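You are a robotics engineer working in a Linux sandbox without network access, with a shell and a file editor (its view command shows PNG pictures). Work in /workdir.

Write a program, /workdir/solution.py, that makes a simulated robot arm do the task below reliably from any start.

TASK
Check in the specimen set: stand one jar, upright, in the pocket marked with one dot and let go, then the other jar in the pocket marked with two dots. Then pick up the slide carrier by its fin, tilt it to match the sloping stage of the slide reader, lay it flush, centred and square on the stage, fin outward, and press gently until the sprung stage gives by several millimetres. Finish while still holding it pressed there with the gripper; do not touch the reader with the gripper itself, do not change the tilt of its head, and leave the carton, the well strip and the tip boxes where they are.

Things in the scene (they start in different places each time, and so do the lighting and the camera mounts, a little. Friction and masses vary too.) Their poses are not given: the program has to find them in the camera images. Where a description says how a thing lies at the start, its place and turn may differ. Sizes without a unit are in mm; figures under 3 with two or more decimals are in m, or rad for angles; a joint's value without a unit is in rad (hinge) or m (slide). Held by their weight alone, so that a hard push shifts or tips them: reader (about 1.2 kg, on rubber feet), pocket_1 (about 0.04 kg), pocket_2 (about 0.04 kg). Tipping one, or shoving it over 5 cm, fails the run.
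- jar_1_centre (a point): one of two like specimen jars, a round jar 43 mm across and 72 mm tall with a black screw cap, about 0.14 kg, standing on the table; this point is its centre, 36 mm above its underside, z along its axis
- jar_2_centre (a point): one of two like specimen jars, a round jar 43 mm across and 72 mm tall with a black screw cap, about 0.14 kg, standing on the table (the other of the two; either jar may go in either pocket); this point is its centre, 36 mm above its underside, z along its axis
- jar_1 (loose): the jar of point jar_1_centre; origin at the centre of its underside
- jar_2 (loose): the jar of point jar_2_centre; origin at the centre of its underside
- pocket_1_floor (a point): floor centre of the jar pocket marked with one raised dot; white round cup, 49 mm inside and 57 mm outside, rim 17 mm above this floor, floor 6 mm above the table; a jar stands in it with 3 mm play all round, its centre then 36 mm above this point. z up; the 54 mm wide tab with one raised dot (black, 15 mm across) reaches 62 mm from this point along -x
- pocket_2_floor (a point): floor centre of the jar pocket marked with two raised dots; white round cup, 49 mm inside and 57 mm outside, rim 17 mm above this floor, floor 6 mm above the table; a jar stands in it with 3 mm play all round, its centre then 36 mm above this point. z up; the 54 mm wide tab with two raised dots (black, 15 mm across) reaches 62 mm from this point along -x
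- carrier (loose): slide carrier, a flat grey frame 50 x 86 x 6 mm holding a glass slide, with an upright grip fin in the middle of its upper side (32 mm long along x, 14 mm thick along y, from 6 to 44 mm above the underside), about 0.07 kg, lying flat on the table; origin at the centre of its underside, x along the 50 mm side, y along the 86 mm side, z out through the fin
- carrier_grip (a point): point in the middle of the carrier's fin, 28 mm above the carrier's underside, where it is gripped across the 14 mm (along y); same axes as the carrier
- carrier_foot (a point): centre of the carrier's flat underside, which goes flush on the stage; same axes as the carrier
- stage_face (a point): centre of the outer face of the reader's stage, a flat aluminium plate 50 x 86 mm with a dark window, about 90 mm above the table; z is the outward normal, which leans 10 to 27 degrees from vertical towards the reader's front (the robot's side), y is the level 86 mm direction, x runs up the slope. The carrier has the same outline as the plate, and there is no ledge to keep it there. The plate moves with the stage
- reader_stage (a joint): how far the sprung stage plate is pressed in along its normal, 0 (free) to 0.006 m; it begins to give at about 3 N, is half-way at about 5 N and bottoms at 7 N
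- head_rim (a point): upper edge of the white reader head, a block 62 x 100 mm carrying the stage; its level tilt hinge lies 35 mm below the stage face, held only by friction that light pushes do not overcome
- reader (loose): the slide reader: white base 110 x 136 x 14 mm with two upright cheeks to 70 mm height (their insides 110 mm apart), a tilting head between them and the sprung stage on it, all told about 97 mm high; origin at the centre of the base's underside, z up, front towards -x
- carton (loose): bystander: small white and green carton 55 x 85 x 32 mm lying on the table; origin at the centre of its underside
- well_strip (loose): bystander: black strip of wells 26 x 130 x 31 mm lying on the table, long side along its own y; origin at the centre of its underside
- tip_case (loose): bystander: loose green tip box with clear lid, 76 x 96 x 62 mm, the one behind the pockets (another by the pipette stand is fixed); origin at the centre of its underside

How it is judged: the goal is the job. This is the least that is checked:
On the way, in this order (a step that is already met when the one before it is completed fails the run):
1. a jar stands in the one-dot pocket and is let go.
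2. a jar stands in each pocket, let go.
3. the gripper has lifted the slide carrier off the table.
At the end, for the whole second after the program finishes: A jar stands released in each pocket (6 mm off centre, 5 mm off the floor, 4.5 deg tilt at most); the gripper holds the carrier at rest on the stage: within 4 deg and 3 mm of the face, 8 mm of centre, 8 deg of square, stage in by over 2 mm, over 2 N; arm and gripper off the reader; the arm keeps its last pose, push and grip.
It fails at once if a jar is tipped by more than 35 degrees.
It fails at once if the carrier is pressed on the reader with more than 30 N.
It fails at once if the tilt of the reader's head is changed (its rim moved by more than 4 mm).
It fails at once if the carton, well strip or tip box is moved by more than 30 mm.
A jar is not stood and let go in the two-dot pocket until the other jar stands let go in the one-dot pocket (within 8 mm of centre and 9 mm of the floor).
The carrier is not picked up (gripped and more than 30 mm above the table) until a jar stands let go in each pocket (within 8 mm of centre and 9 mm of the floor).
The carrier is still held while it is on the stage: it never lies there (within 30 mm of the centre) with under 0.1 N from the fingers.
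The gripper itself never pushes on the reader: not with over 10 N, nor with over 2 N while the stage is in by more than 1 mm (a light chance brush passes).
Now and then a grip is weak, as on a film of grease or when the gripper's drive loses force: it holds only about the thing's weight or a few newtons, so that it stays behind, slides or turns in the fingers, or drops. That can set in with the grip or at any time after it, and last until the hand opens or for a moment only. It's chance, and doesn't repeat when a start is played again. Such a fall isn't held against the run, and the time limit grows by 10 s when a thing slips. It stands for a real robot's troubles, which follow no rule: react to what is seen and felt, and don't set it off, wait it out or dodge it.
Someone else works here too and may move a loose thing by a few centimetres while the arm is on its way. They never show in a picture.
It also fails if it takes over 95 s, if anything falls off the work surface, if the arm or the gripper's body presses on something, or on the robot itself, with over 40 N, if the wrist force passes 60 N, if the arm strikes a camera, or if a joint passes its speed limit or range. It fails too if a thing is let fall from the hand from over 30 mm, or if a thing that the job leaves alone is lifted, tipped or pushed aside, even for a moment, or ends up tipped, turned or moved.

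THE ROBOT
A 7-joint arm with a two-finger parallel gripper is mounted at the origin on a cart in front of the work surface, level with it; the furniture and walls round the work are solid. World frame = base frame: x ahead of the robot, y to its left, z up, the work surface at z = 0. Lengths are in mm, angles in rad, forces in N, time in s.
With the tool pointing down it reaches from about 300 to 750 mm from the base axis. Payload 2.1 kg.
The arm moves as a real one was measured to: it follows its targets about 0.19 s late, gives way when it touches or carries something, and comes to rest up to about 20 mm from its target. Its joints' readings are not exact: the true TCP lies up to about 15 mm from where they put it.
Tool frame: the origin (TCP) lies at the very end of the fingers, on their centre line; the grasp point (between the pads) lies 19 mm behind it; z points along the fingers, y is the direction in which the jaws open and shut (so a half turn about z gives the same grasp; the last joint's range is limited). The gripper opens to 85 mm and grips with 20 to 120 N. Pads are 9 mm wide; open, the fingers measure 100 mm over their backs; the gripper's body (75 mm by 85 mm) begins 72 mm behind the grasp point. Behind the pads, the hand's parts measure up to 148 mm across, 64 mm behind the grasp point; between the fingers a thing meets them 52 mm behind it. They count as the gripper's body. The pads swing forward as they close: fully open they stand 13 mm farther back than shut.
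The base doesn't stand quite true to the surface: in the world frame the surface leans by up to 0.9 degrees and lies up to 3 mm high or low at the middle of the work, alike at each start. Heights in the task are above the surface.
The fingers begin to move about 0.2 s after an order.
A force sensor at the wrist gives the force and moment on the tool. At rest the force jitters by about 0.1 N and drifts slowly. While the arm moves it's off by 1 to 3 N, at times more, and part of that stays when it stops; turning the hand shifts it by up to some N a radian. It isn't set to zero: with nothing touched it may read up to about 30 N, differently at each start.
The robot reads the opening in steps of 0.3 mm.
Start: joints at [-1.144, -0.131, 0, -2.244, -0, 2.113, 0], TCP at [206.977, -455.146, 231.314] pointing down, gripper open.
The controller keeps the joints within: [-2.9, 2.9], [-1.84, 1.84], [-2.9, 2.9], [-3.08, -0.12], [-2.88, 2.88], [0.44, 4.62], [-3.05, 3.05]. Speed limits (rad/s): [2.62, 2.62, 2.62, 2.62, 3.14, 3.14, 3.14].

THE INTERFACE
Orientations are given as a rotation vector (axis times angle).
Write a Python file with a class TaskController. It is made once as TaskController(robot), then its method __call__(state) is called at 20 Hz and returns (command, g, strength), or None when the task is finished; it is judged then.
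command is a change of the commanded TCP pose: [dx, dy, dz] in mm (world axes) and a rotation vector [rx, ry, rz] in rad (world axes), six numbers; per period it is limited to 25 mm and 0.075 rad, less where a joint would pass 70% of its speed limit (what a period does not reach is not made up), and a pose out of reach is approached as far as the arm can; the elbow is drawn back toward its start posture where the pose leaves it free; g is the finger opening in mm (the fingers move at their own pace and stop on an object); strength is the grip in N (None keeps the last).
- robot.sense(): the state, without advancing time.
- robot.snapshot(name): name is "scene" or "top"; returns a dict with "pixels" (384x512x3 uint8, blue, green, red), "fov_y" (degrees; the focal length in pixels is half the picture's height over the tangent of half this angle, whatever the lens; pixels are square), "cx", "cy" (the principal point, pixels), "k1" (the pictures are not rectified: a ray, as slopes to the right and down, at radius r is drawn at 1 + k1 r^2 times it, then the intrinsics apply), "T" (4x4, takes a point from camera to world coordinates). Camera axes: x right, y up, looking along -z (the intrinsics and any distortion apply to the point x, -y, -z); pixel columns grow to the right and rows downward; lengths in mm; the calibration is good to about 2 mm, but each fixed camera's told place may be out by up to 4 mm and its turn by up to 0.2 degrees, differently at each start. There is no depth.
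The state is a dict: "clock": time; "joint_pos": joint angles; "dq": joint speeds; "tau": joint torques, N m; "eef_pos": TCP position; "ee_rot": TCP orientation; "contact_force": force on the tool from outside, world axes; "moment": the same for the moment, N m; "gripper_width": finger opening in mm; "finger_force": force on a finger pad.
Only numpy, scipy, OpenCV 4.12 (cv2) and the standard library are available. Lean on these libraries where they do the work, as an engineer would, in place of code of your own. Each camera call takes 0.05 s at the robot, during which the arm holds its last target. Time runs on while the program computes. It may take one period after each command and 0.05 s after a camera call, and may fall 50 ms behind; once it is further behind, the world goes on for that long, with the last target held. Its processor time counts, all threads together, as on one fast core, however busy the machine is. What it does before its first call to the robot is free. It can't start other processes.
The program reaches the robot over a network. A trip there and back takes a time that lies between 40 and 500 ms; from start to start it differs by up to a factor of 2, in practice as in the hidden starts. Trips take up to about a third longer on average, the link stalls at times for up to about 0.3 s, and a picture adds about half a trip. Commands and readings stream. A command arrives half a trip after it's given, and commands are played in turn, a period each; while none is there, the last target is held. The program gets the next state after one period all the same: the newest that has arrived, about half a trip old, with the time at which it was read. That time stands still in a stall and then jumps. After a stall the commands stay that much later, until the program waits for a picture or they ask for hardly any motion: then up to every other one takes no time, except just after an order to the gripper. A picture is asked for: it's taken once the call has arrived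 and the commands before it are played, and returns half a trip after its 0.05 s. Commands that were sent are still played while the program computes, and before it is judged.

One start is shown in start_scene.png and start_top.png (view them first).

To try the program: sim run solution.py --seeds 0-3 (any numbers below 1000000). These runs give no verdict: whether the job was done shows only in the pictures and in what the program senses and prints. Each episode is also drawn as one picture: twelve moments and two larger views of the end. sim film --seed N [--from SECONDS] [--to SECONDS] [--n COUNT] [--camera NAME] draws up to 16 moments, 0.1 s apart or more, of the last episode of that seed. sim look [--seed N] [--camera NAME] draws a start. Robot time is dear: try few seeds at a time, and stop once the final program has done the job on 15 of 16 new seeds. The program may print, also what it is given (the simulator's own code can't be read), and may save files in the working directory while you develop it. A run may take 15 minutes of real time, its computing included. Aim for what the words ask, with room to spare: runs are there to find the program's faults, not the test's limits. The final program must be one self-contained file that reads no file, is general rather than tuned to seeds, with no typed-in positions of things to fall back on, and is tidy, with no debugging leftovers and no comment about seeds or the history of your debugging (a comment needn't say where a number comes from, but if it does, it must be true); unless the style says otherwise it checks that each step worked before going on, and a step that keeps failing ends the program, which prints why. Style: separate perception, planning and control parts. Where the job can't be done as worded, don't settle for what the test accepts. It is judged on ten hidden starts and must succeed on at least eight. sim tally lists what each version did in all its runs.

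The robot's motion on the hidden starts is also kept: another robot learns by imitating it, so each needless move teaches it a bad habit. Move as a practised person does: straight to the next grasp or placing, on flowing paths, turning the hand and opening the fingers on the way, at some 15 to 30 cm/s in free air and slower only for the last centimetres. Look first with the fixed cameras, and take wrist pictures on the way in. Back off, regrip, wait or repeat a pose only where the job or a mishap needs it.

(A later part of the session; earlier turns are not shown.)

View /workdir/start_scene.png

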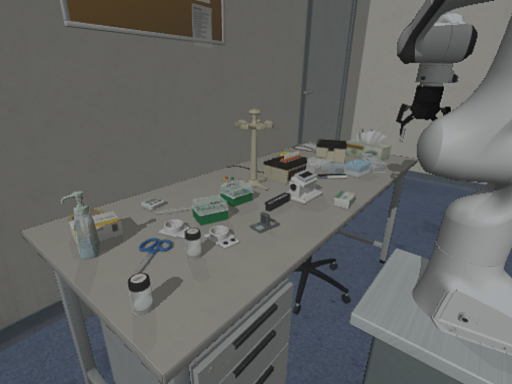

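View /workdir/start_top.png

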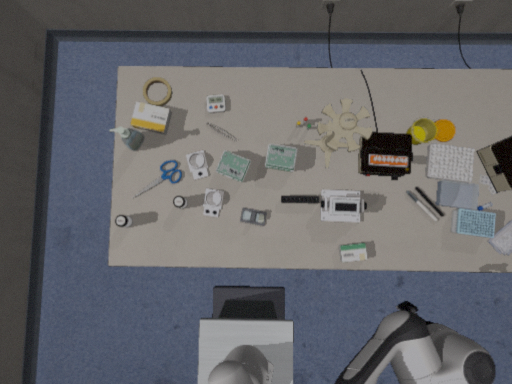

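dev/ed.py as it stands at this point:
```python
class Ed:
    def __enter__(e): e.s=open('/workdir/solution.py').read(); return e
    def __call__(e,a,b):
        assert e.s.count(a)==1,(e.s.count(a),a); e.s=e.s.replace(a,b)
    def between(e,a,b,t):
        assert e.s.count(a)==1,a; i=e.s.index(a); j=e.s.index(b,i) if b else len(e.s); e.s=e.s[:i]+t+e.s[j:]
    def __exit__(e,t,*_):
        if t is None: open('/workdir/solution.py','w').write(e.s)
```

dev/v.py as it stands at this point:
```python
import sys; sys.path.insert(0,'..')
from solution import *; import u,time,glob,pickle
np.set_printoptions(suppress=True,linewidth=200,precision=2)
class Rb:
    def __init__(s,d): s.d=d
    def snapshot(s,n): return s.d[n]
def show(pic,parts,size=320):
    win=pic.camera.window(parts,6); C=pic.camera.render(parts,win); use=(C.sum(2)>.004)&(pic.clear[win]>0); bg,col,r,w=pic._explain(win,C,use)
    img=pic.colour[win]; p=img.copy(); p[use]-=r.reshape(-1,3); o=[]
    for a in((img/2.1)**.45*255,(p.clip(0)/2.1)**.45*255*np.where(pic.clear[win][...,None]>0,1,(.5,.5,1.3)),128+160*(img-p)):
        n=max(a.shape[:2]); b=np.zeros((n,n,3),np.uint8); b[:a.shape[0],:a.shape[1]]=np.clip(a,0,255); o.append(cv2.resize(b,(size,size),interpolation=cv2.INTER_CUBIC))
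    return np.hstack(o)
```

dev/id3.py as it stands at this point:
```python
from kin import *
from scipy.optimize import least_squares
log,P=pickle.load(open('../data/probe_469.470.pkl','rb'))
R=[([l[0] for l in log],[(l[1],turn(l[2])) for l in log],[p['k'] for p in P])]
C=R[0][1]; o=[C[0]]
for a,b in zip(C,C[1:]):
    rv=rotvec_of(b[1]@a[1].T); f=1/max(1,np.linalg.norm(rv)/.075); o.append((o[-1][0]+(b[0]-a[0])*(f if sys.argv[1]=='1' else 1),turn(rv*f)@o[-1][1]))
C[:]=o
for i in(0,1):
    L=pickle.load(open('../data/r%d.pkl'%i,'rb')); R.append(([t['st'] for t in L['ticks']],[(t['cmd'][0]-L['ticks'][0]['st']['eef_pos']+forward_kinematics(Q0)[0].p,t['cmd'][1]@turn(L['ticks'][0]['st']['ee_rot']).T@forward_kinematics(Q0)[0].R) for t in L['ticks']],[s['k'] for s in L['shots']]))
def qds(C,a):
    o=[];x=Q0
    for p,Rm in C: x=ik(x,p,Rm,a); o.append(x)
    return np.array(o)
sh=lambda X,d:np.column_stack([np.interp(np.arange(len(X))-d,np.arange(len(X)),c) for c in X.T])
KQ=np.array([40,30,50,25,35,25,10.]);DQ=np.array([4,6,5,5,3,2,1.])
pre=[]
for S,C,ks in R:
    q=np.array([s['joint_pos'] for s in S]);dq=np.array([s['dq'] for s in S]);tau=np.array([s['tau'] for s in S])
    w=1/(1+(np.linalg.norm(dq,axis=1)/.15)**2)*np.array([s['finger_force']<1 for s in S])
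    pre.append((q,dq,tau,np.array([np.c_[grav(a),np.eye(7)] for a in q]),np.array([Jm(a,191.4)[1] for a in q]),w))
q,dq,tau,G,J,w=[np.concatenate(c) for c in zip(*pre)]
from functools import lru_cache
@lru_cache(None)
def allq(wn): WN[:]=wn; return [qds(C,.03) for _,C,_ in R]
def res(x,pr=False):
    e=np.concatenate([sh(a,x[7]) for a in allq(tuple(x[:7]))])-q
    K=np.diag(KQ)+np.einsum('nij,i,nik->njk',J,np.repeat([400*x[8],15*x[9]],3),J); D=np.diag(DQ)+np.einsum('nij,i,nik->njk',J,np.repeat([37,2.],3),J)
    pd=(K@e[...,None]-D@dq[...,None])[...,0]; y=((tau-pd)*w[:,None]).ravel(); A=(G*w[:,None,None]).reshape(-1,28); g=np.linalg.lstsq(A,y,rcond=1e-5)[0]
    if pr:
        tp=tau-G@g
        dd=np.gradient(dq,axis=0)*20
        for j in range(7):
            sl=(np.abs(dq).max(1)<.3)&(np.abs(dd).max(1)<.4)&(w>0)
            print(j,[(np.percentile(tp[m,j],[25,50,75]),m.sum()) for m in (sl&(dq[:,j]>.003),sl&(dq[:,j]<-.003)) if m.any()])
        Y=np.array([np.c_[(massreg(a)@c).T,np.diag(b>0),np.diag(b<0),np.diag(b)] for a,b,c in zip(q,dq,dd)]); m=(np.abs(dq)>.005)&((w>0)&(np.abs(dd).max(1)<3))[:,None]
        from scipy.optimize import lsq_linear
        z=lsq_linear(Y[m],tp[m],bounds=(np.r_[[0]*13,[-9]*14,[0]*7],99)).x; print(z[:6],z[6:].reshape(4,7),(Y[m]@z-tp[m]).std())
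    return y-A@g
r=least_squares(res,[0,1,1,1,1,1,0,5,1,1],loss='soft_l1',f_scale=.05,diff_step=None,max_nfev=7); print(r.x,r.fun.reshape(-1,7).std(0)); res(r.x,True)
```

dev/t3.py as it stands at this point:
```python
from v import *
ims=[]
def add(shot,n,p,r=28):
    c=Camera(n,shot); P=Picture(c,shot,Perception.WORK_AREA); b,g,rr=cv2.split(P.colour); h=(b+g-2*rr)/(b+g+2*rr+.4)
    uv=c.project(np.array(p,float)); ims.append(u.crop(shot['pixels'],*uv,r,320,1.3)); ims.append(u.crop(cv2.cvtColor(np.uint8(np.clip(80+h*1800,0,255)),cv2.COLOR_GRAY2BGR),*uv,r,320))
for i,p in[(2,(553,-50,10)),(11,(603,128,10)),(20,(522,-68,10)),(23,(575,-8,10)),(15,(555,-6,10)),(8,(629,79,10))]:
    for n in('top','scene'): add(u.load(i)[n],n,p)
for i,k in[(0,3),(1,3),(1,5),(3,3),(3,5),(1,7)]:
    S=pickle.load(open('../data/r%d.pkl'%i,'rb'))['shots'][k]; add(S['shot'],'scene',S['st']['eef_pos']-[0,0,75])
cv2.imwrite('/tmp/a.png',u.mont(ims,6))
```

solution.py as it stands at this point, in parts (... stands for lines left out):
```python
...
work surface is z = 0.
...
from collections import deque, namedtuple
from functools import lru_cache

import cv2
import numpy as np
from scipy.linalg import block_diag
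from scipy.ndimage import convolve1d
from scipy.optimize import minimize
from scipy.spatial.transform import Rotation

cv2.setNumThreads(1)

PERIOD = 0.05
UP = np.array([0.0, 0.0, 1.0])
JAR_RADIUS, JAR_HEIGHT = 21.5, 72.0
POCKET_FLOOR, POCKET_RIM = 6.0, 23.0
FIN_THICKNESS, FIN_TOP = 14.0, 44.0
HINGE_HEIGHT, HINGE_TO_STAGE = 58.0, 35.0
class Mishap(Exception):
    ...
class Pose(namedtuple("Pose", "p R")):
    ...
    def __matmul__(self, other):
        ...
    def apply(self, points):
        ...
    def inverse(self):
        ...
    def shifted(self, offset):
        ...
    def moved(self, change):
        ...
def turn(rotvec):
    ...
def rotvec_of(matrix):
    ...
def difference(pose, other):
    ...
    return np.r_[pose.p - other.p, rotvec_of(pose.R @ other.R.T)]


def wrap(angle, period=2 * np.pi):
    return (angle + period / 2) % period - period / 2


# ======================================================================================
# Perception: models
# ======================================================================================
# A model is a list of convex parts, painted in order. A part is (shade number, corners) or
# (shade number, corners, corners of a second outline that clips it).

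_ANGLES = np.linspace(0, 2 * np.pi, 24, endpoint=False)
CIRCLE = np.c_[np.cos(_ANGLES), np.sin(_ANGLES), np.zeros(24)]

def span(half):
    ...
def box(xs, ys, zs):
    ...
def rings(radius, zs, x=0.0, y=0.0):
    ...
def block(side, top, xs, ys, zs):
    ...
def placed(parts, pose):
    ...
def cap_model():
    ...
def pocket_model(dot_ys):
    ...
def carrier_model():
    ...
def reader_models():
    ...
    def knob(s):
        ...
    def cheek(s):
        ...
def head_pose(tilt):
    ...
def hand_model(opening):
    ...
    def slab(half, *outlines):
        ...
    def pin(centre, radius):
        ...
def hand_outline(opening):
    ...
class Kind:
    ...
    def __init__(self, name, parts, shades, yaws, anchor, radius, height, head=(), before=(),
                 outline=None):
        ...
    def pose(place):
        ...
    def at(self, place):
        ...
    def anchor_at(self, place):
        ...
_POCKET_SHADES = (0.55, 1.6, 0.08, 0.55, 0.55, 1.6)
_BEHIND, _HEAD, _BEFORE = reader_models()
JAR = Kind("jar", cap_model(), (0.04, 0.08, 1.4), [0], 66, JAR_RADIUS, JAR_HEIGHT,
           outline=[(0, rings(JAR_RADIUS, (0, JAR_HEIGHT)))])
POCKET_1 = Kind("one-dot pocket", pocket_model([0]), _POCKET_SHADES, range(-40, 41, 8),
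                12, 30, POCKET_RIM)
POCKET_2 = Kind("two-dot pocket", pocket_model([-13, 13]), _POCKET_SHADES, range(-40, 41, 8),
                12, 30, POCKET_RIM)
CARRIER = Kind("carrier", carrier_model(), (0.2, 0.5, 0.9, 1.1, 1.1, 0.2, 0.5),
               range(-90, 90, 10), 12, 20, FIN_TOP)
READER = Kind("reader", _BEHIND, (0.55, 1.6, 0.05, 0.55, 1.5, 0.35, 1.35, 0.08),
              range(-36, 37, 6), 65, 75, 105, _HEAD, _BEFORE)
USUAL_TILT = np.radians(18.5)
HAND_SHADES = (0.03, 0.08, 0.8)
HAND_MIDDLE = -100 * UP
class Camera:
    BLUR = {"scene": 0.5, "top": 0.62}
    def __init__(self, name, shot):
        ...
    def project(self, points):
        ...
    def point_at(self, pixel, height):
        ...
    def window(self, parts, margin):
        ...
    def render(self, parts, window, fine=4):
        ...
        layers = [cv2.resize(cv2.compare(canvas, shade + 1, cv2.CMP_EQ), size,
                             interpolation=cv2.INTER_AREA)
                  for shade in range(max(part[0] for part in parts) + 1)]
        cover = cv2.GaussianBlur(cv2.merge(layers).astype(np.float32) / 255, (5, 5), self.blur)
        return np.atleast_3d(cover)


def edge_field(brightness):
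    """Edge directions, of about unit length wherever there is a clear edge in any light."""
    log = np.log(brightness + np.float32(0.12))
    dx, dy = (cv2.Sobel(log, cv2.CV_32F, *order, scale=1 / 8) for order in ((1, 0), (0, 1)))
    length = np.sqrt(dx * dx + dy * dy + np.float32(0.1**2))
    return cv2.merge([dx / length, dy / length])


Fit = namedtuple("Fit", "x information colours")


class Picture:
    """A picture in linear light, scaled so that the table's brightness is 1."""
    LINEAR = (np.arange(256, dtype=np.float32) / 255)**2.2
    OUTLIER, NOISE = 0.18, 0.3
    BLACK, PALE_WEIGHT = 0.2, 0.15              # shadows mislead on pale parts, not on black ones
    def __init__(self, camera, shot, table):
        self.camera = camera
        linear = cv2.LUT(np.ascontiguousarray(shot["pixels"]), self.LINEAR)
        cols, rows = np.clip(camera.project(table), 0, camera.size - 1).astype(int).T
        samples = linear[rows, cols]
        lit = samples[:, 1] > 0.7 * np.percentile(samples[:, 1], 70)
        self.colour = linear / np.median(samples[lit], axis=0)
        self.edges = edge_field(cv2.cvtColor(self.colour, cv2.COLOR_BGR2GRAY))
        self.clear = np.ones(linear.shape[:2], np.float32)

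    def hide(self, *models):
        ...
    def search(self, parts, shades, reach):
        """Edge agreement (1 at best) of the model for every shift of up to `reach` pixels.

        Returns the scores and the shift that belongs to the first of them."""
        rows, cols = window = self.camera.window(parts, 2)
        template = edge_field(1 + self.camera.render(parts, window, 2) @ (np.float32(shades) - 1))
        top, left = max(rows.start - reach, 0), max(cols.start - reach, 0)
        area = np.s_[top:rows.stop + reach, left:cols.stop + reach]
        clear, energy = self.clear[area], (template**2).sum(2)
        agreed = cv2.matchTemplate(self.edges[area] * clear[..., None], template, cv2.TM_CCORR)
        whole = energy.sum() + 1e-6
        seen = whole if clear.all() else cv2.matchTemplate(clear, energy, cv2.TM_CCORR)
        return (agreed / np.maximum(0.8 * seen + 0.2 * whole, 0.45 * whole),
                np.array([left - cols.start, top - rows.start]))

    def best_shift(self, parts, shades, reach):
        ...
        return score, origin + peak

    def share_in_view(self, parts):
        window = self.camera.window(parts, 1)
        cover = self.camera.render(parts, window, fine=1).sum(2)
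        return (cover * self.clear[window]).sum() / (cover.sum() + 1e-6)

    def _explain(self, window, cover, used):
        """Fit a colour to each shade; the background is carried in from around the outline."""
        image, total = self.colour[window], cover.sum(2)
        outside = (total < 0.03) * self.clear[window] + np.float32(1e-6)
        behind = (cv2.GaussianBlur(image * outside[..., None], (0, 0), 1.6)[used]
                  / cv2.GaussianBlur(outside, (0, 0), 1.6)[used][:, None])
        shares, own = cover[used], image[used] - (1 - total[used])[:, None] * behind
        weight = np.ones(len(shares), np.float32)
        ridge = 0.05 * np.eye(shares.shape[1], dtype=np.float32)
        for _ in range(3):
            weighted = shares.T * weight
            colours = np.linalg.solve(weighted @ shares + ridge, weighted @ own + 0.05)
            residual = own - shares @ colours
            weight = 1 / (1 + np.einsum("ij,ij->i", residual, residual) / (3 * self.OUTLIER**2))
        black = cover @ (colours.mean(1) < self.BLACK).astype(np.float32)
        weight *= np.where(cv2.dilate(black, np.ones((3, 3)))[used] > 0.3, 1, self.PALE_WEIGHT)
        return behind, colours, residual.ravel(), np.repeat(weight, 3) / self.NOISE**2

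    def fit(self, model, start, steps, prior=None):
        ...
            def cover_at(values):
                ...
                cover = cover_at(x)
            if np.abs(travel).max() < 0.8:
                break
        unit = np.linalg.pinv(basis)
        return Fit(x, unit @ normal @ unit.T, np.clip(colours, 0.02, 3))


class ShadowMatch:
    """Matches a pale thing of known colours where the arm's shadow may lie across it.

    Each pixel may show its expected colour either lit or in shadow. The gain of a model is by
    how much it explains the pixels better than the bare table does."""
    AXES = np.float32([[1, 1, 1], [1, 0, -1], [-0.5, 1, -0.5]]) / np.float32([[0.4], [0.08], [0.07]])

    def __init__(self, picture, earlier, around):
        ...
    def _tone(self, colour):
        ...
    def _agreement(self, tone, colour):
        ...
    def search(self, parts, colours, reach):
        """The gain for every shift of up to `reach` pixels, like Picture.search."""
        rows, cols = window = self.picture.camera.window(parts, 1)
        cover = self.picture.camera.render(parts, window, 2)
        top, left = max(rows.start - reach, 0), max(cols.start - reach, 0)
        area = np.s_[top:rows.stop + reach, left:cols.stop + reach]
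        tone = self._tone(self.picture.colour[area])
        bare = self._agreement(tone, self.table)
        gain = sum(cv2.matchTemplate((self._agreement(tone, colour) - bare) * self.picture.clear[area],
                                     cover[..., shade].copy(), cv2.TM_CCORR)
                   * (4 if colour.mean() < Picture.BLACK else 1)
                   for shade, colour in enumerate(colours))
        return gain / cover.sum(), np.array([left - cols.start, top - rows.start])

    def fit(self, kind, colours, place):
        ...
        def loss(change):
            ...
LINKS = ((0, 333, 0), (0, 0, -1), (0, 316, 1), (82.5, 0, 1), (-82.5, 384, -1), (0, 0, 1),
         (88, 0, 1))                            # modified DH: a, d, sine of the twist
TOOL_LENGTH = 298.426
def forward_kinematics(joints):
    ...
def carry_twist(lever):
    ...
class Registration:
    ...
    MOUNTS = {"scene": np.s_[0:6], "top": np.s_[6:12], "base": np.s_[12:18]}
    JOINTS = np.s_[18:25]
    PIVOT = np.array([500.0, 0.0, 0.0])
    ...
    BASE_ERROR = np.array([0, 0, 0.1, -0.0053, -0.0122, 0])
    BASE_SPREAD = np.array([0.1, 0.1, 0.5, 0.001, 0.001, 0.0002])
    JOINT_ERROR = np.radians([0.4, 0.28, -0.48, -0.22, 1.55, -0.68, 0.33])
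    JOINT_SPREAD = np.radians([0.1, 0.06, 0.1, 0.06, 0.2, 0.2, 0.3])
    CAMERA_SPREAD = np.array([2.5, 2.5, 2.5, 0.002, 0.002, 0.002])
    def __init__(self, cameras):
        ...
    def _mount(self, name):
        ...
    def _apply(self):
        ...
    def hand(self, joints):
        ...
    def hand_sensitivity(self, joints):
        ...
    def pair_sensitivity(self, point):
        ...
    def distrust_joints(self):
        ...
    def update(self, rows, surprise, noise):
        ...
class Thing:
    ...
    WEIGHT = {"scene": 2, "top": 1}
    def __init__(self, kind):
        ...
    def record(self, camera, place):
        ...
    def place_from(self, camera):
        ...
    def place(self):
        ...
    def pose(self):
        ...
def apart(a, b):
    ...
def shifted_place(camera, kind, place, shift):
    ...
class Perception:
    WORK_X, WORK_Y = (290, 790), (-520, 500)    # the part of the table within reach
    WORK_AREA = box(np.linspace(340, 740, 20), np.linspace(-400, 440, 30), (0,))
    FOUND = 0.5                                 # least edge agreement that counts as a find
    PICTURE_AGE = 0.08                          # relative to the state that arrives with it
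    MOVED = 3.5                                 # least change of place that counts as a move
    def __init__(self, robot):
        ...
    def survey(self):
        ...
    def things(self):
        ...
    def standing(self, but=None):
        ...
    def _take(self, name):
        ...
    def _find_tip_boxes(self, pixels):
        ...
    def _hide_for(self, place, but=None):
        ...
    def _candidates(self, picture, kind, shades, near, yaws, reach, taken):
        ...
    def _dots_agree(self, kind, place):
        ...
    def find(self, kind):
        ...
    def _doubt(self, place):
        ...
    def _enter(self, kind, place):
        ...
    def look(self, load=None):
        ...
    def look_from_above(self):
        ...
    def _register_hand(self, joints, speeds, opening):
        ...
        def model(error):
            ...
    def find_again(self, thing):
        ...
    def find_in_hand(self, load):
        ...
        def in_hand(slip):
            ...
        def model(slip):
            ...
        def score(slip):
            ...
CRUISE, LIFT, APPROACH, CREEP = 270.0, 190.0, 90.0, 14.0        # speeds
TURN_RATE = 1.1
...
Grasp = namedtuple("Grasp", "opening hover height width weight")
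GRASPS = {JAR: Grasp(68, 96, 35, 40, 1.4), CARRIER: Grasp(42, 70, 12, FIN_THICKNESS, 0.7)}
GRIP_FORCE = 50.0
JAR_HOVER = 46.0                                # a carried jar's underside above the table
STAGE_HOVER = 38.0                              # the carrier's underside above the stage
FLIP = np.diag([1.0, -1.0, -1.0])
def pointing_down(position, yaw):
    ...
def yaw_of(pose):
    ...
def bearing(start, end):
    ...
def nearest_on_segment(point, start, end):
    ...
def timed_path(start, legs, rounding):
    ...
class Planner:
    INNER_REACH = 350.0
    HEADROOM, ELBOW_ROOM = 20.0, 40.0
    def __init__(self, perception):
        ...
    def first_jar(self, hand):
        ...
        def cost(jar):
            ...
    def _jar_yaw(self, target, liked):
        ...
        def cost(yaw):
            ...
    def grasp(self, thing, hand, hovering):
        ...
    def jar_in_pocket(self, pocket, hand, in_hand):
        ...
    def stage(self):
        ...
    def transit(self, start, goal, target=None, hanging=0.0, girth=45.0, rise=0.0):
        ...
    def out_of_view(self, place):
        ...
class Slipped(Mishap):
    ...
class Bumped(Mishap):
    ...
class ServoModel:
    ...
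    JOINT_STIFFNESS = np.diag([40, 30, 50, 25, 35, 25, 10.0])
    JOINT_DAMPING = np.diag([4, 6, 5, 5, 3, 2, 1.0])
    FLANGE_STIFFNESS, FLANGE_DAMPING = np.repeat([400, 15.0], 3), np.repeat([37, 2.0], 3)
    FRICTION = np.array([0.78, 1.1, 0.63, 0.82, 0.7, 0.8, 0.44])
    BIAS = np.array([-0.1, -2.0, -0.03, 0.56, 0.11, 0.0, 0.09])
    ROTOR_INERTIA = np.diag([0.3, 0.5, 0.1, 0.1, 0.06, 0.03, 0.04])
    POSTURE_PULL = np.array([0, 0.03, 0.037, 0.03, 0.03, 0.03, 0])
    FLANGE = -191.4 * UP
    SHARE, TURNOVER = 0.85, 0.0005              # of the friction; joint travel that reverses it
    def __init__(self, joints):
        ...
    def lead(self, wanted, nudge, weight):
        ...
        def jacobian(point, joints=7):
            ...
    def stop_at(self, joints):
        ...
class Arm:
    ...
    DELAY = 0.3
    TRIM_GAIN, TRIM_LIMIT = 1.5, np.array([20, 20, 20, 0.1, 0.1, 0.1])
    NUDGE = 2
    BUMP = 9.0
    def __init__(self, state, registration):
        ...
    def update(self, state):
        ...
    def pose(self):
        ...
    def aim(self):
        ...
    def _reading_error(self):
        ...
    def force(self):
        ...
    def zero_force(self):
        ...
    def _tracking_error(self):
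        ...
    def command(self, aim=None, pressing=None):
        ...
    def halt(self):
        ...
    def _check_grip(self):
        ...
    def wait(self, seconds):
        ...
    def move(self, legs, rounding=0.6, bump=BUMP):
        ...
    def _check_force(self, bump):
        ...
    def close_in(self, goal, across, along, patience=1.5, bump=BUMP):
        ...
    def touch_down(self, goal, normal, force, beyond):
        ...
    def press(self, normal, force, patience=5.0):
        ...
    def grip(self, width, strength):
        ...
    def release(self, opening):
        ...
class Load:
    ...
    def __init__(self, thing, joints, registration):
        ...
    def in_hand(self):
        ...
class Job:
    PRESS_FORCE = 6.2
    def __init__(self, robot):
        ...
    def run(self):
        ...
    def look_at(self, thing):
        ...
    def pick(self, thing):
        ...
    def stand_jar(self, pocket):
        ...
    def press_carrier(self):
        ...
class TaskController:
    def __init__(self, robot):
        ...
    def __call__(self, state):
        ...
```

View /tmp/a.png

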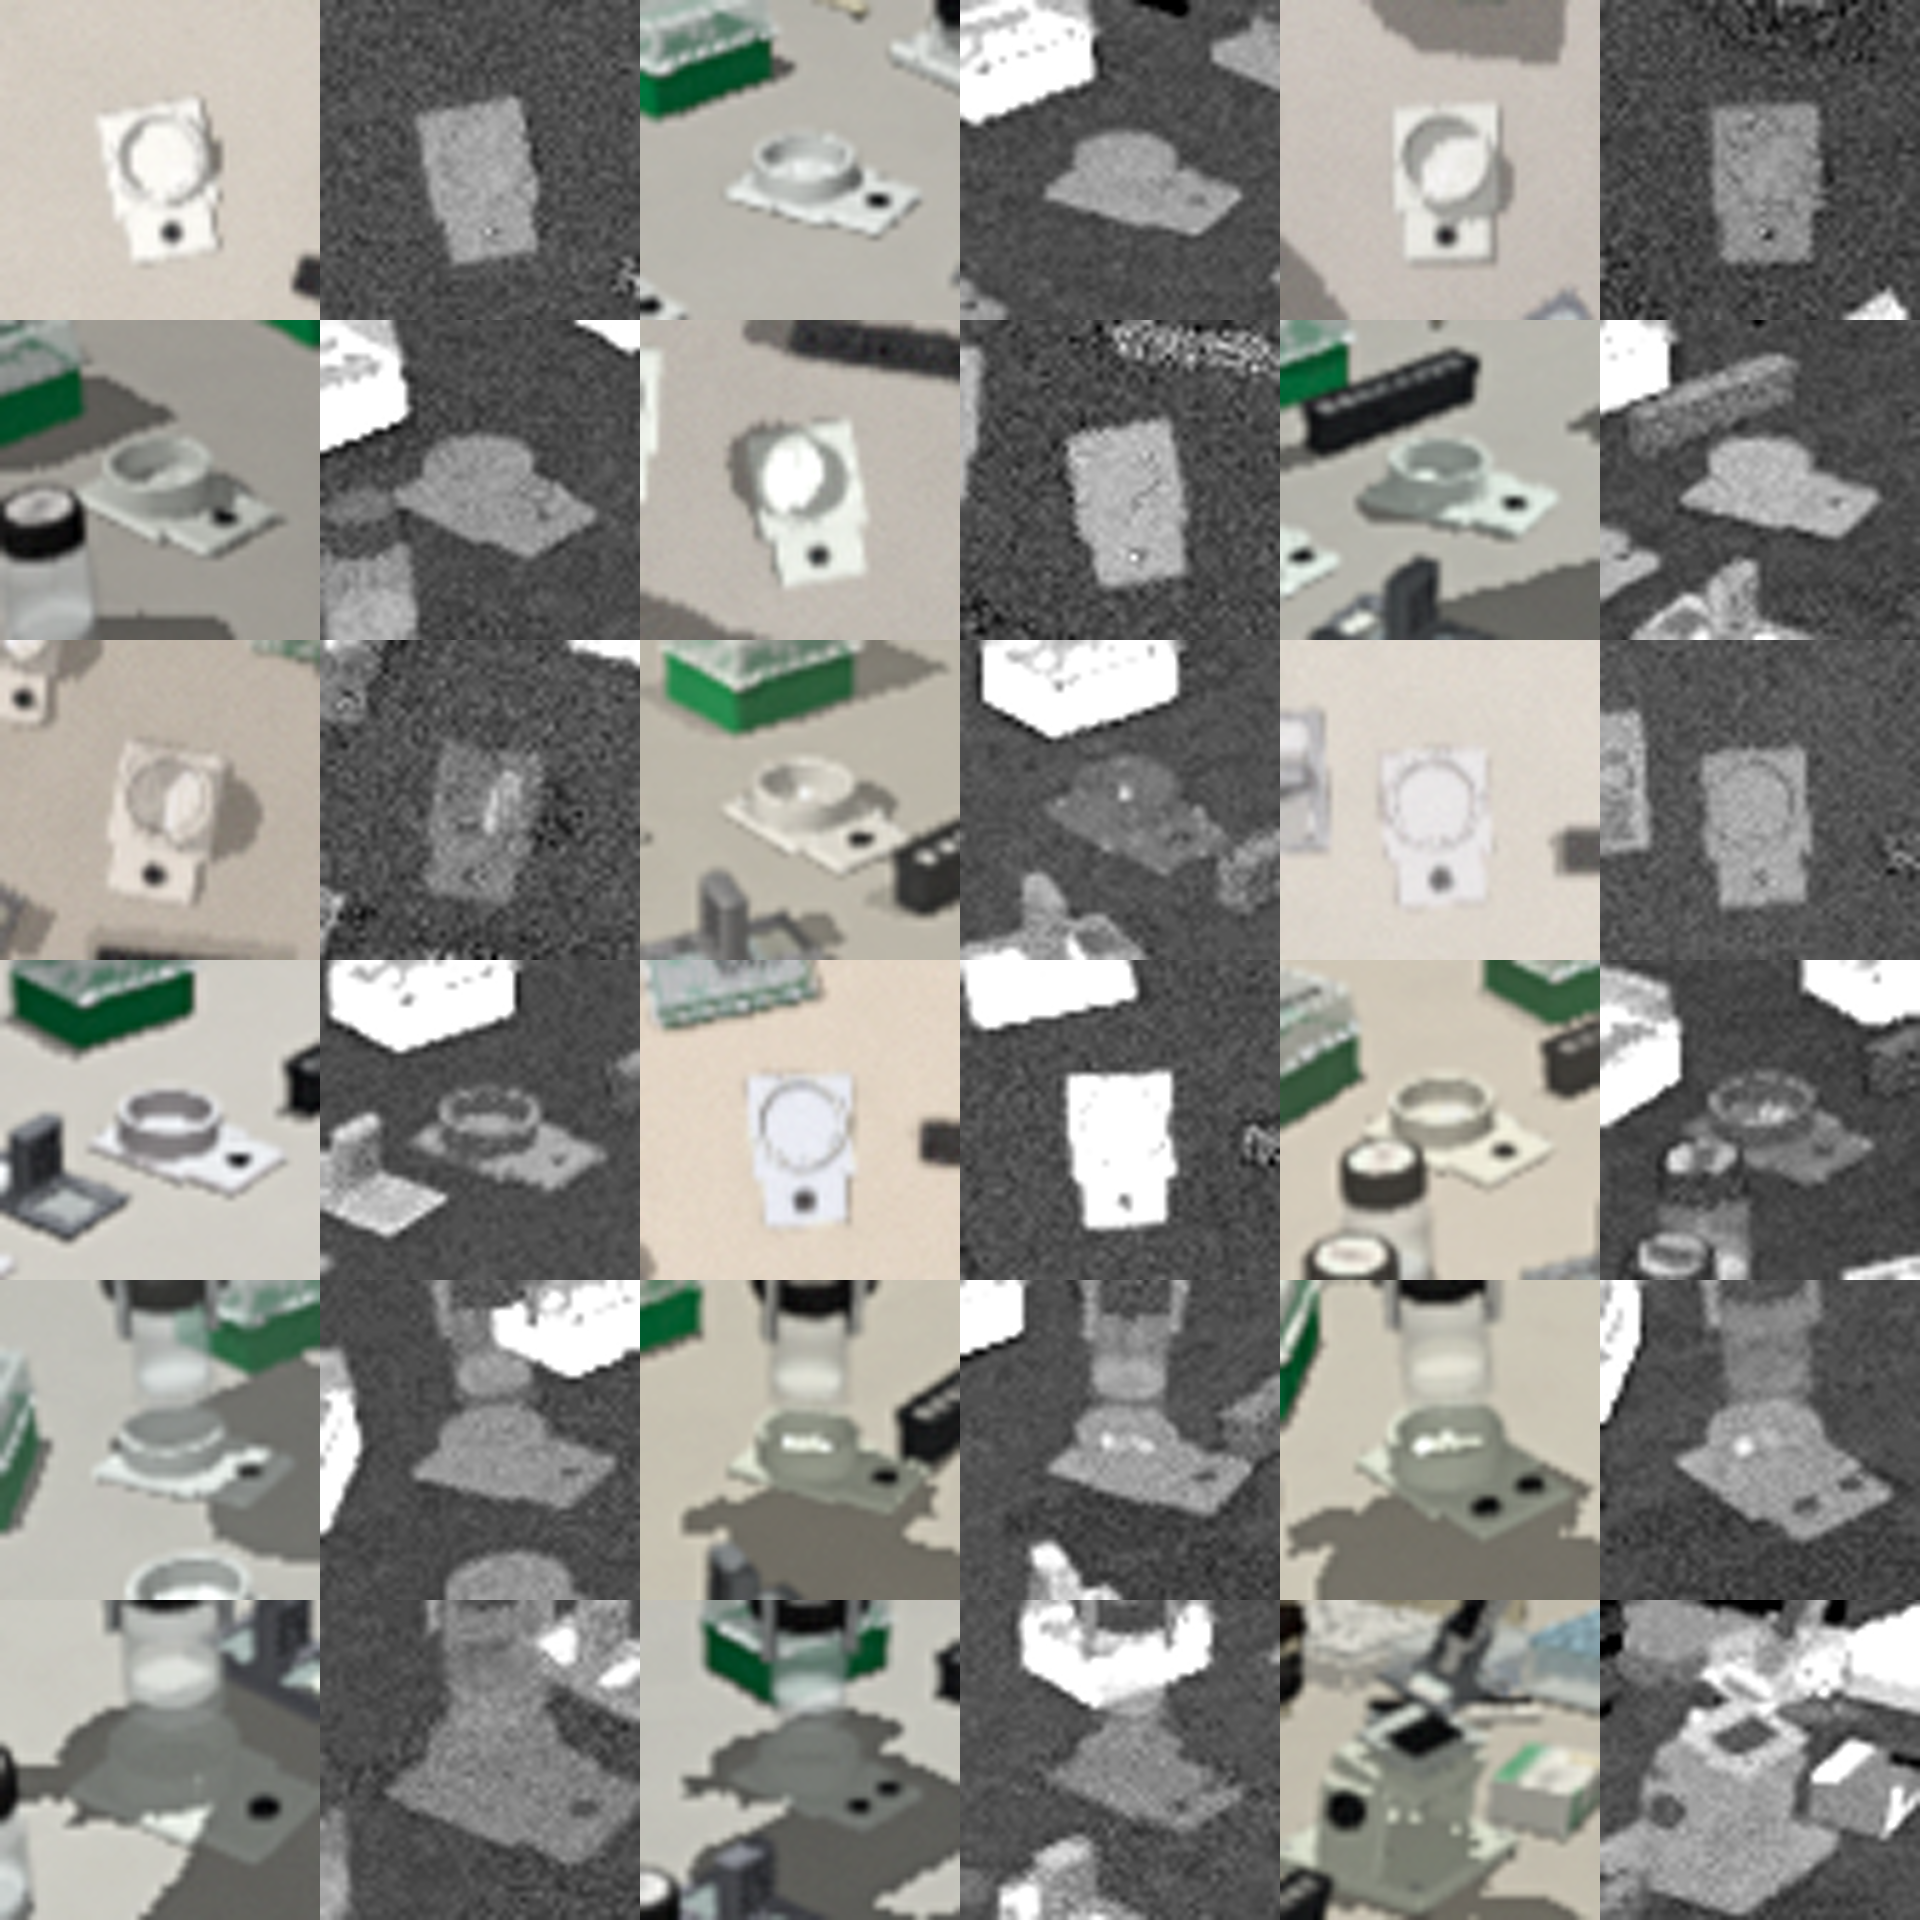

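```bash
cd /workdir/dev; export OMP_NUM_THREADS=1 OPENBLAS_NUM_THREADS=1
python3 - <<'E'
from ed import *
with Ed() as r:
    r("import minimize","import least_squares")
    r.between("class ShadowMatch:","# ======================================================================================\n# Perception: registration",'''class ShadowFree:
    """Matches a thing by two cues that shadows leave alone: the outline within which the
    picture has the thing's hue rather than the table's, and the thing's black marks."""

    def __init__(self, picture, kind, hue):
        self.picture, self.kind, self.hue = picture, kind, np.float32(hue)
        self.shades = np.float32(kind.shades)
        self.is_black = np.float32(self.shades < 0.1)

    def _cues(self, area):
        """Per pixel: its share of the thing's hue, the weight of that, and its blackness."""
        hue, black = self.picture.hue[area], self.picture.blackness[area]
        strength = np.linalg.norm(self.hue) + 1e-6
        share = np.clip(hue @ self.hue / strength**2, -0.3, 1.3)
        foreign = np.linalg.norm(cv2.blur(hue - share[..., None] * self.hue, (3, 3)), axis=2)
        weight = (1 - black) / (1 + (foreign / (0.03 + 0.3 * strength))**4)
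        return share, np.float32(weight * strength / np.hypot(strength, 0.02)), black

    def _expected(self, place, window, fine):
        cover = self.picture.camera.render(self.kind.at(place), window, fine)
        total, light = cover.sum(2), cover @ np.maximum(self.shades, 0.5)
        return light / (light + 1 - total), 0.9 * cover @ self.is_black

    def search(self, place, reach):
        """Agreement (1 at best) for every shift of up to `reach` pixels, like Picture.search."""
        window = self.picture.camera.window(self.kind.at(place), 4)
        inside, marks = self._expected(place, window, 2)
        around = cv2.dilate(inside, np.ones((7, 7))) - inside
        halo = cv2.dilate(marks, np.ones((5, 5))) - marks
        area, origin = widened(window, reach)
        share, weight, black = self._cues(area)
        clear = self.picture.clear[area]

        def mean(cue, trust, mask):
            seen = cv2.matchTemplate(trust, mask, cv2.TM_CCORR)
            return (cv2.matchTemplate(np.float32((cue - 0.5) * trust), mask, cv2.TM_CCORR)
                    / np.maximum(seen, 0.5 * mask.sum() + 1e-6))

        outline = mean(share, weight * clear, inside) - mean(share, weight * clear, around)
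        return (outline + mean(black, clear, marks) - mean(black, clear, halo)) / 1.3, origin

    def fit(self, place):
        window = self.picture.camera.window(self.kind.at(place), 5)
        share, weight, black = self._cues(window)
        clear = self.picture.clear[window]
        basis = np.diag([1.5, 1.5, 0.04, 0])[:3]

        def residual(change):
            inside, marks = self._expected(place + change @ basis, window, 4)
            return np.r_[(inside - share) * weight * clear, (marks - black) * clear].ravel()

        def jacobian(change):
            return np.transpose([residual(change + d) - residual(change - d) for d in np.eye(3)]) / 2

        best = least_squares(residual, np.zeros(3), jacobian, x_scale=3, ftol=1e-3, max_nfev=10)
        return place + best.x @ basis


''')
    r("        self.edges = edge_field(cv2.cvtColor(self.colour, cv2.COLOR_BGR2GRAY))\n",'''        grey = cv2.cvtColor(self.colour, cv2.COLOR_BGR2GRAY)
        self.edges = edge_field(grey)
        self.hue = cv2.transform(self.colour, self.HUE_AXES) / (grey[..., None] + 0.05)
        surround = cv2.morphologyEx(grey, cv2.MORPH_CLOSE, np.ones((13, 13)))
        self.blackness = (1 - (grey + 0.01) / (surround + 0.01)) * cv2.dilate(
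            np.uint8(grey < np.minimum(0.3 * surround, 0.24)), np.ones((3, 3)))
''')
    r("    OUTLIER, NOISE =","    HUE_AXES = np.float32([[0.71, 0, -0.71], [-0.41, 0.82, -0.41]])\n    OUTLIER, NOISE =")
    r("        rows, cols = window = self.camera.window(parts, 2)","        window = self.camera.window(parts, 2)")
    r('''        top, left = max(rows.start - reach, 0), max(cols.start - reach, 0)
        area = np.s_[top:rows.stop + reach, left:cols.stop + reach]
''',"        area, origin = widened(window, reach)\n")
    r('''(agreed / np.maximum(0.8 * seen + 0.2 * whole, 0.45 * whole),
                np.array([left - cols.start, top - rows.start]))''',"agreed / np.maximum(0.8 * seen + 0.2 * whole, 0.45 * whole), origin")
    r("def edge_field(",'''def widened(window, reach):
    """A window grown by `reach` pixels, and the shift of its first corner."""
    rows, cols = window
    top, left = max(rows.start - reach, 0), max(cols.start - reach, 0)
    return (np.s_[top:rows.stop + reach, left:cols.stop + reach],
            np.array([left - cols.start, top - rows.start]))


def edge_field(''')
    r("    def _explain(",'''    def hue_of(self, parts):
        window = self.camera.window(parts, 1)
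        inside = self.camera.render(parts, window, fine=1).sum(2) * self.clear[window] > 0.95
        return np.median(self.hue[window][inside], axis=0) if inside.any() else np.zeros(2)

    def _explain(''')
E
cat > t4.py <<'E'
from v import *
from multiprocessing import Pool
def one(i):
    P=Perception(Rb(u.load(i))); P.survey(); o=[]
    for th in P.pockets:
        P._hide_for(th.place,th); k=th.kind; r=[]; hs=[]
        if P.scene.share_in_view(k.at(th.place))<.6: continue
        for pic in(P.top,P.scene):
            h=pic.hue_of(k.at(th.place)); t=time.process_time(); sf=ShadowFree(pic,k,h); a=sf.fit(th.place+[0,3,.07,0]); t=time.process_time()-t
            Picture.PALE_WEIGHT=.5; b=pic.fit(k.at,a,k.steps).x; Picture.PALE_WEIGHT=.15; r+=[a,b]; hs+=[np.linalg.norm(h),sf.search(a,0)[0].max()]
        o.append(np.r_[i,(r[0]-r[2])[:2],(r[1]-r[3])[:2],(r[0]-r[1])[:2],(r[2]-r[3])[:2],hs,t])
    return o
o=np.array(sum(Pool(4).map(one,range(44)),[])); print('tint t-s, shade t-s, top tint-shade, scene tint-shade'); print(o.mean(0));print(o.std(0)); print(o.min(0)); print(o[(np.abs(o[:,1:9]).max(1)>1.7)|(o[:,[9,11]].min(1)<.03)])
for i in(0,1,2,3):
    L=pickle.load(open('../data/r%d.pkl'%i,'rb')); P=Perception(Rb({s['name']:s['shot'] for s in L['shots'][:2]})); P.survey(); first=P.scene
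    for k,th in((3,P.pockets[0]),(5,P.pockets[1]),(7,P.reader)):
        if k>=len(L['shots']): continue
        P.scene=first; P.in_front=[]; P._hide_for(th.place,th); h=first.hue_of(th.kind.at(th.place)); S=L['shots'][k]; P.scene=Picture(first.camera,S['shot'],P.WORK_AREA)
        H=P.registration.hand(S['st']['joint_pos']); P.scene.hide(placed(hand_outline(40),H),placed((JAR if k<7 else CARRIER).outline,H@Pose((35 if k<7 else 12)*UP,FLIP)))
        sf=ShadowFree(P.scene,th.kind,h); sc,og=sf.search(th.place,25); _,m,_,l=cv2.minMaxLoc(sc); cv2.circle(sc,l,6,0,-1); print(i,k,'%.2f %.2f'%(m,sc.max()),og+l,(sf.fit(th.place+[2,2,.05,0])-th.place)*[1,1,57,0])
E
python3 t4.py
```

```text
tint t-s, shade t-s, top tint-shade, scene tint-shade
[21.17 -0.9   1.71  0.14 -0.28  0.5   0.19  1.54 -1.81  0.11  1.04  0.08  1.1   0.03]
[12.65  0.65  0.88  0.49  0.77  0.47  0.65  0.6   0.82  0.05  0.09  0.03  0.07  0.01]
[ 0.   -2.49 -0.17 -2.01 -3.1  -0.64 -1.86 -0.16 -4.69  0.03  0.53  0.03  0.74  0.02]
[[ 1.   -0.78  2.52 -0.03  0.51  0.93 -0.59  1.67 -2.6   0.09  1.15  0.09  1.09  0.02]
 [ 2.   -0.84  2.25  0.35 -0.73  0.2   0.58  1.38 -2.4   0.09  1.08  0.09  1.17  0.02]
 [ 2.   -0.61  1.46  0.25 -2.93  0.3   2.37  1.16 -2.02  0.1   1.05  0.09  1.19  0.03]
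 [ 3.   -1.37  3.19  0.04  1.48  0.18  0.1   1.58 -1.62  0.08  0.91  0.06  1.04  0.03]
 [ 4.   -1.01  1.23  0.56 -0.71  0.6   0.52  2.16 -1.42  0.13  1.08  0.11  1.02  0.02]
 [ 4.   -1.52  1.55  0.06 -0.64  0.5  -0.02  2.08 -2.22  0.13  1.05  0.1   1.01  0.03]
 [ 5.   -1.73  2.76 -0.27 -0.63  0.58  0.14  2.04 -3.25  0.21  1.05  0.16  1.01  0.02]
 [ 5.   -0.67  1.76  0.44 -0.46  0.69 -0.7   1.8  -2.92  0.21  1.01  0.16  1.04  0.02]
 [ 6.   -0.84  2.29  0.5  -0.06  0.43  0.24  1.77 -2.11  0.08  1.05  0.07  1.15  0.02]
 [ 6.   -1.06  1.29  0.19  0.02  0.85 -0.28  2.09 -1.56  0.08  1.03  0.07  1.15  0.03]
 [ 7.   -0.86  0.81  0.54 -0.5   0.46 -0.1   1.86 -1.41  0.12  1.04  0.09  1.16  0.03]
 [ 7.   -1.31  2.91  0.19  0.64  0.41  0.12  1.9  -2.15  0.12  1.03  0.09  1.07  0.04]
 [ 8.   -1.91  2.39  0.11 -0.05  0.39  0.65  2.4  -1.79  0.29  1.05  0.03  1.16  0.02]
 [ 8.   -1.67  3.74 -0.09  0.3   0.34  0.09  1.92 -3.35  0.29  1.02  0.03  1.18  0.03]
 [ 9.   -0.85  1.08  0.14 -0.44  1.07  0.28  2.06 -1.24  0.12  1.05  0.07  1.23  0.03]
 [ 9.   -1.06  2.82 -0.12  0.85  0.91  0.24  1.85 -1.73  0.12  1.04  0.07  1.12  0.02]
 [10.   -1.5   1.22  0.29 -0.83  0.2  -0.32  2.   -2.38  0.08  1.08  0.07  1.12  0.03]
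 [10.   -1.36  2.26  0.08 -0.59 -0.03 -0.15  1.41 -3.    0.09  0.99  0.07  1.08  0.03]
 [11.    0.04  0.66 -1.09 -3.1   2.11  1.53  0.98 -2.24  0.06  1.19  0.07  1.14  0.02]
 [11.   -0.76  1.43 -2.01  0.93  1.28  0.45  0.03 -0.04  0.06  1.16  0.08  1.04  0.03]
 [12.   -1.06  1.39 -0.32  0.19  0.51 -0.5   1.25 -1.7   0.08  1.09  0.09  1.09  0.02]
 [13.   -1.52  1.9  -0.68  0.14  0.62  0.16  1.45 -1.6   0.06  0.93  0.06  1.02  0.02]
 [13.   -1.51  1.65 -0.18  0.24 -0.11 -0.43  1.23 -1.85  0.07  0.53  0.06  1.05  0.02]
 [14.   -1.62  1.83 -0.37  0.74  0.19 -0.48  1.44 -1.58  0.07  1.1   0.06  1.04  0.02]
 [14.   -1.16  2.08 -0.31  0.44 -0.05 -0.04  0.8  -1.69  0.08  1.11  0.06  0.98  0.03]
 [15.   -1.05  2.28  0.34  0.03  0.25 -0.66  1.64 -2.91  0.11  0.64  0.1   1.07  0.02]
 [15.   -1.34  1.49  0.09 -0.25  0.56  0.03  1.99 -1.7   0.11  0.98  0.09  1.16  0.03]
 [16.   -2.49  3.44  0.1   0.39  0.69 -0.13  3.27 -3.19  0.13  1.07  0.1   1.01  0.02]
 [16.   -0.76  0.69  0.8  -0.66  0.66  0.03  2.22 -1.32  0.13  1.06  0.1   1.08  0.03]
 [17.   -0.73  1.14  0.14 -0.34  1.33  0.64  2.19 -0.85  0.12  1.05  0.05  1.13  0.02]
 [17.   -1.09  1.    0.53 -0.76  0.98  0.48  2.6  -1.29  0.11  1.09  0.05  1.12  0.03]
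 [18.   -1.12  2.68  0.03  0.63 -0.08  0.52  1.07 -1.53  0.1   1.05  0.08  1.08  0.02]
 [19.   -0.68  1.14  0.31 -0.42  0.15 -0.16  1.14 -1.71  0.14  1.02  0.12  1.18  0.03]
 [20.   -0.73  0.55 -0.07 -2.79  0.21  1.96  0.88 -1.37  0.1   1.1   0.09  1.19  0.03]
 [21.   -1.19  1.61  0.01 -0.31  0.69 -0.2   1.9  -2.11  0.11  0.98  0.11  1.08  0.02]
 [21.   -1.05  2.89 -0.35  1.    0.95 -1.04  1.65 -2.92  0.1   1.02  0.11  0.95  0.02]
 [22.   -1.33  2.3   0.05 -0.    0.56  0.05  1.93 -2.25  0.15  1.09  0.11  1.06  0.03]
 [22.   -1.38  1.57  0.57 -0.26  0.17  0.39  2.11 -1.43  0.15  1.06  0.11  1.09  0.03]
 [23.   -1.08  2.45 -0.31 -1.17  0.43 -1.07  1.2  -4.69  0.06  1.12  0.04  1.15  0.02]
 [23.   -0.91  1.61 -0.58 -1.62  0.73  0.88  1.06 -2.35  0.05  1.1   0.04  1.17  0.02]
 [24.   -0.68  1.42  0.36 -0.09  1.18 -0.01  2.22 -1.51  0.09  1.08  0.09  1.15  0.03]
 [25.    0.04  3.24 -0.67  0.41  2.77 -0.32  2.07 -3.14  0.07  1.18  0.08  1.23  0.02]
 [25.    0.82  1.72  1.49 -0.99  0.43  0.11  1.1  -2.6   0.06  1.12  0.08  1.15  0.03]
 [26.   -1.55  1.97 -0.47 -0.01  0.05  0.49  1.14 -1.49  0.08  0.95  0.07  1.04  0.02]
 [27.   -0.33  2.08  0.6   0.79  0.41 -1.86  1.34 -3.16  0.11  1.12  0.06  1.11  0.04]
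 [27.   -0.97  1.28  0.28 -0.11  0.58 -0.46  1.83 -1.85  0.1   1.13  0.06  1.15  0.03]
 [28.   -0.25  1.45  0.48 -0.79  0.9   0.25  1.64 -1.99  0.05  1.04  0.07  1.14  0.04]
 [28.   -0.99  2.52  0.05  0.14  0.76  0.6   1.8  -1.79  0.04  0.98  0.07  1.08  0.03]
 [29.   -0.97  1.86  0.06 -0.08 -0.02  0.09  1.02 -1.85  0.11  1.09  0.08  1.13  0.03]
 [30.   -1.01  2.74  0.49 -0.16  0.19  0.74  1.69 -2.17  0.05  1.09  0.05  0.99  0.02]
 [31.   -0.39  0.68  0.62 -1.01  0.78  0.27  1.78 -1.42  0.16  1.05  0.1   1.1   0.03]
 [31.   -2.04  2.14 -0.6  -0.1   1.05 -0.31  2.49 -2.55  0.16  1.03  0.1   1.08  0.02]
 [33.    1.12 -0.17  0.89 -0.94  0.07  0.49 -0.16 -0.28  0.03  0.94  0.06  1.02  0.02]
 [33.   -0.07  0.42  0.22  0.63  0.1  -0.43  0.39 -0.22  0.03  0.94  0.07  0.99  0.02]
 [34.   -1.35  2.67 -0.37  0.46  0.73 -0.63  1.71 -2.84  0.17  0.99  0.05  1.13  0.03]
 [34.   -1.28  1.67  0.41 -0.79  0.79  0.17  2.48 -2.29  0.16  0.99  0.05  1.12  0.03]
 [35.   -1.55  2.39  0.77 -0.32 -0.64  1.03  1.67 -1.68  0.14  1.04  0.11  1.12  0.02]
 [36.   -1.54  3.12  0.43 -0.28  0.6  -0.01  2.58 -3.42  0.19  1.01  0.14  1.05  0.02]
 [36.   -2.12  2.74 -0.03 -0.15  0.8   0.31  2.89 -2.58  0.19  1.02  0.13  1.04  0.03]
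 [37.   -1.81  2.63 -0.23  0.52  0.4   0.75  1.98 -1.36  0.11  1.05  0.05  1.08  0.03]
 [37.   -0.91  1.38  0.49 -0.83  0.34  0.94  1.73 -1.27  0.11  1.02  0.05  1.2   0.04]
 [38.   -1.15  3.08  0.16 -0.27 -0.22  1.89  1.09 -1.46  0.11  1.05  0.05  1.16  0.02]
 [38.   -0.32  2.08  0.35 -0.82  0.31  1.67  0.98 -1.24  0.11  1.02  0.05  1.21  0.02]
 [39.   -1.68  2.53 -0.48  0.6   0.16  0.39  1.37 -1.54  0.14  1.07  0.09  1.12  0.02]
 [40.   -1.19  2.14 -0.06 -0.11  0.11  0.53  1.25 -1.72  0.1   1.04  0.1   1.1   0.02]
 [41.   -0.8   0.92  0.38 -0.5   0.65 -0.03  1.84 -1.44  0.07  1.06  0.05  1.09  0.03]
 [41.   -1.17  3.21 -0.08  0.29  0.47  0.3   1.57 -2.63  0.08  1.05  0.04  1.09  0.03]
 [43.   -0.58  2.07  0.68 -0.3   0.26 -0.14  1.53 -2.51  0.25  1.02  0.05  1.1   0.03]]
0 3 0.96 0.37 [0 0] [ 1.34 -1.14 -0.35  0.  ]
0 5 1.08 0.45 [0 0] [ 0.94 -0.7  -0.41  0.  ]
0 7 1.14 0.54 [0 0] [ 1.98 -4.59  0.14  0.  ]
1 3 1.13 0.46 [0 0] [ 1.57 -2.45 -0.83  0.  ]
1 5 1.18 0.48 [0 0] [ 1.35 -0.36 -0.1   0.  ]
1 7 1.21 0.49 [0 0] [ 2.16 -4.01  0.15  0.  ]
2 3 1.16 0.41 [0 0] [1.13 3.77 5.58 0.  ]
3 3 1.16 0.45 [0 0] [ 0.77 -0.96 -0.64  0.  ]
3 5 1.08 0.52 [0 0] [ 1.16 -2.27 -1.18  0.  ]
3 7 1.16 0.53 [0 0] [ 1.88 -2.4  -0.32  0.  ]
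/workdir/dev/../solution.py:278: RuntimeWarning: invalid value encountered in cast
  hull = hull.astype(np.int32)
```

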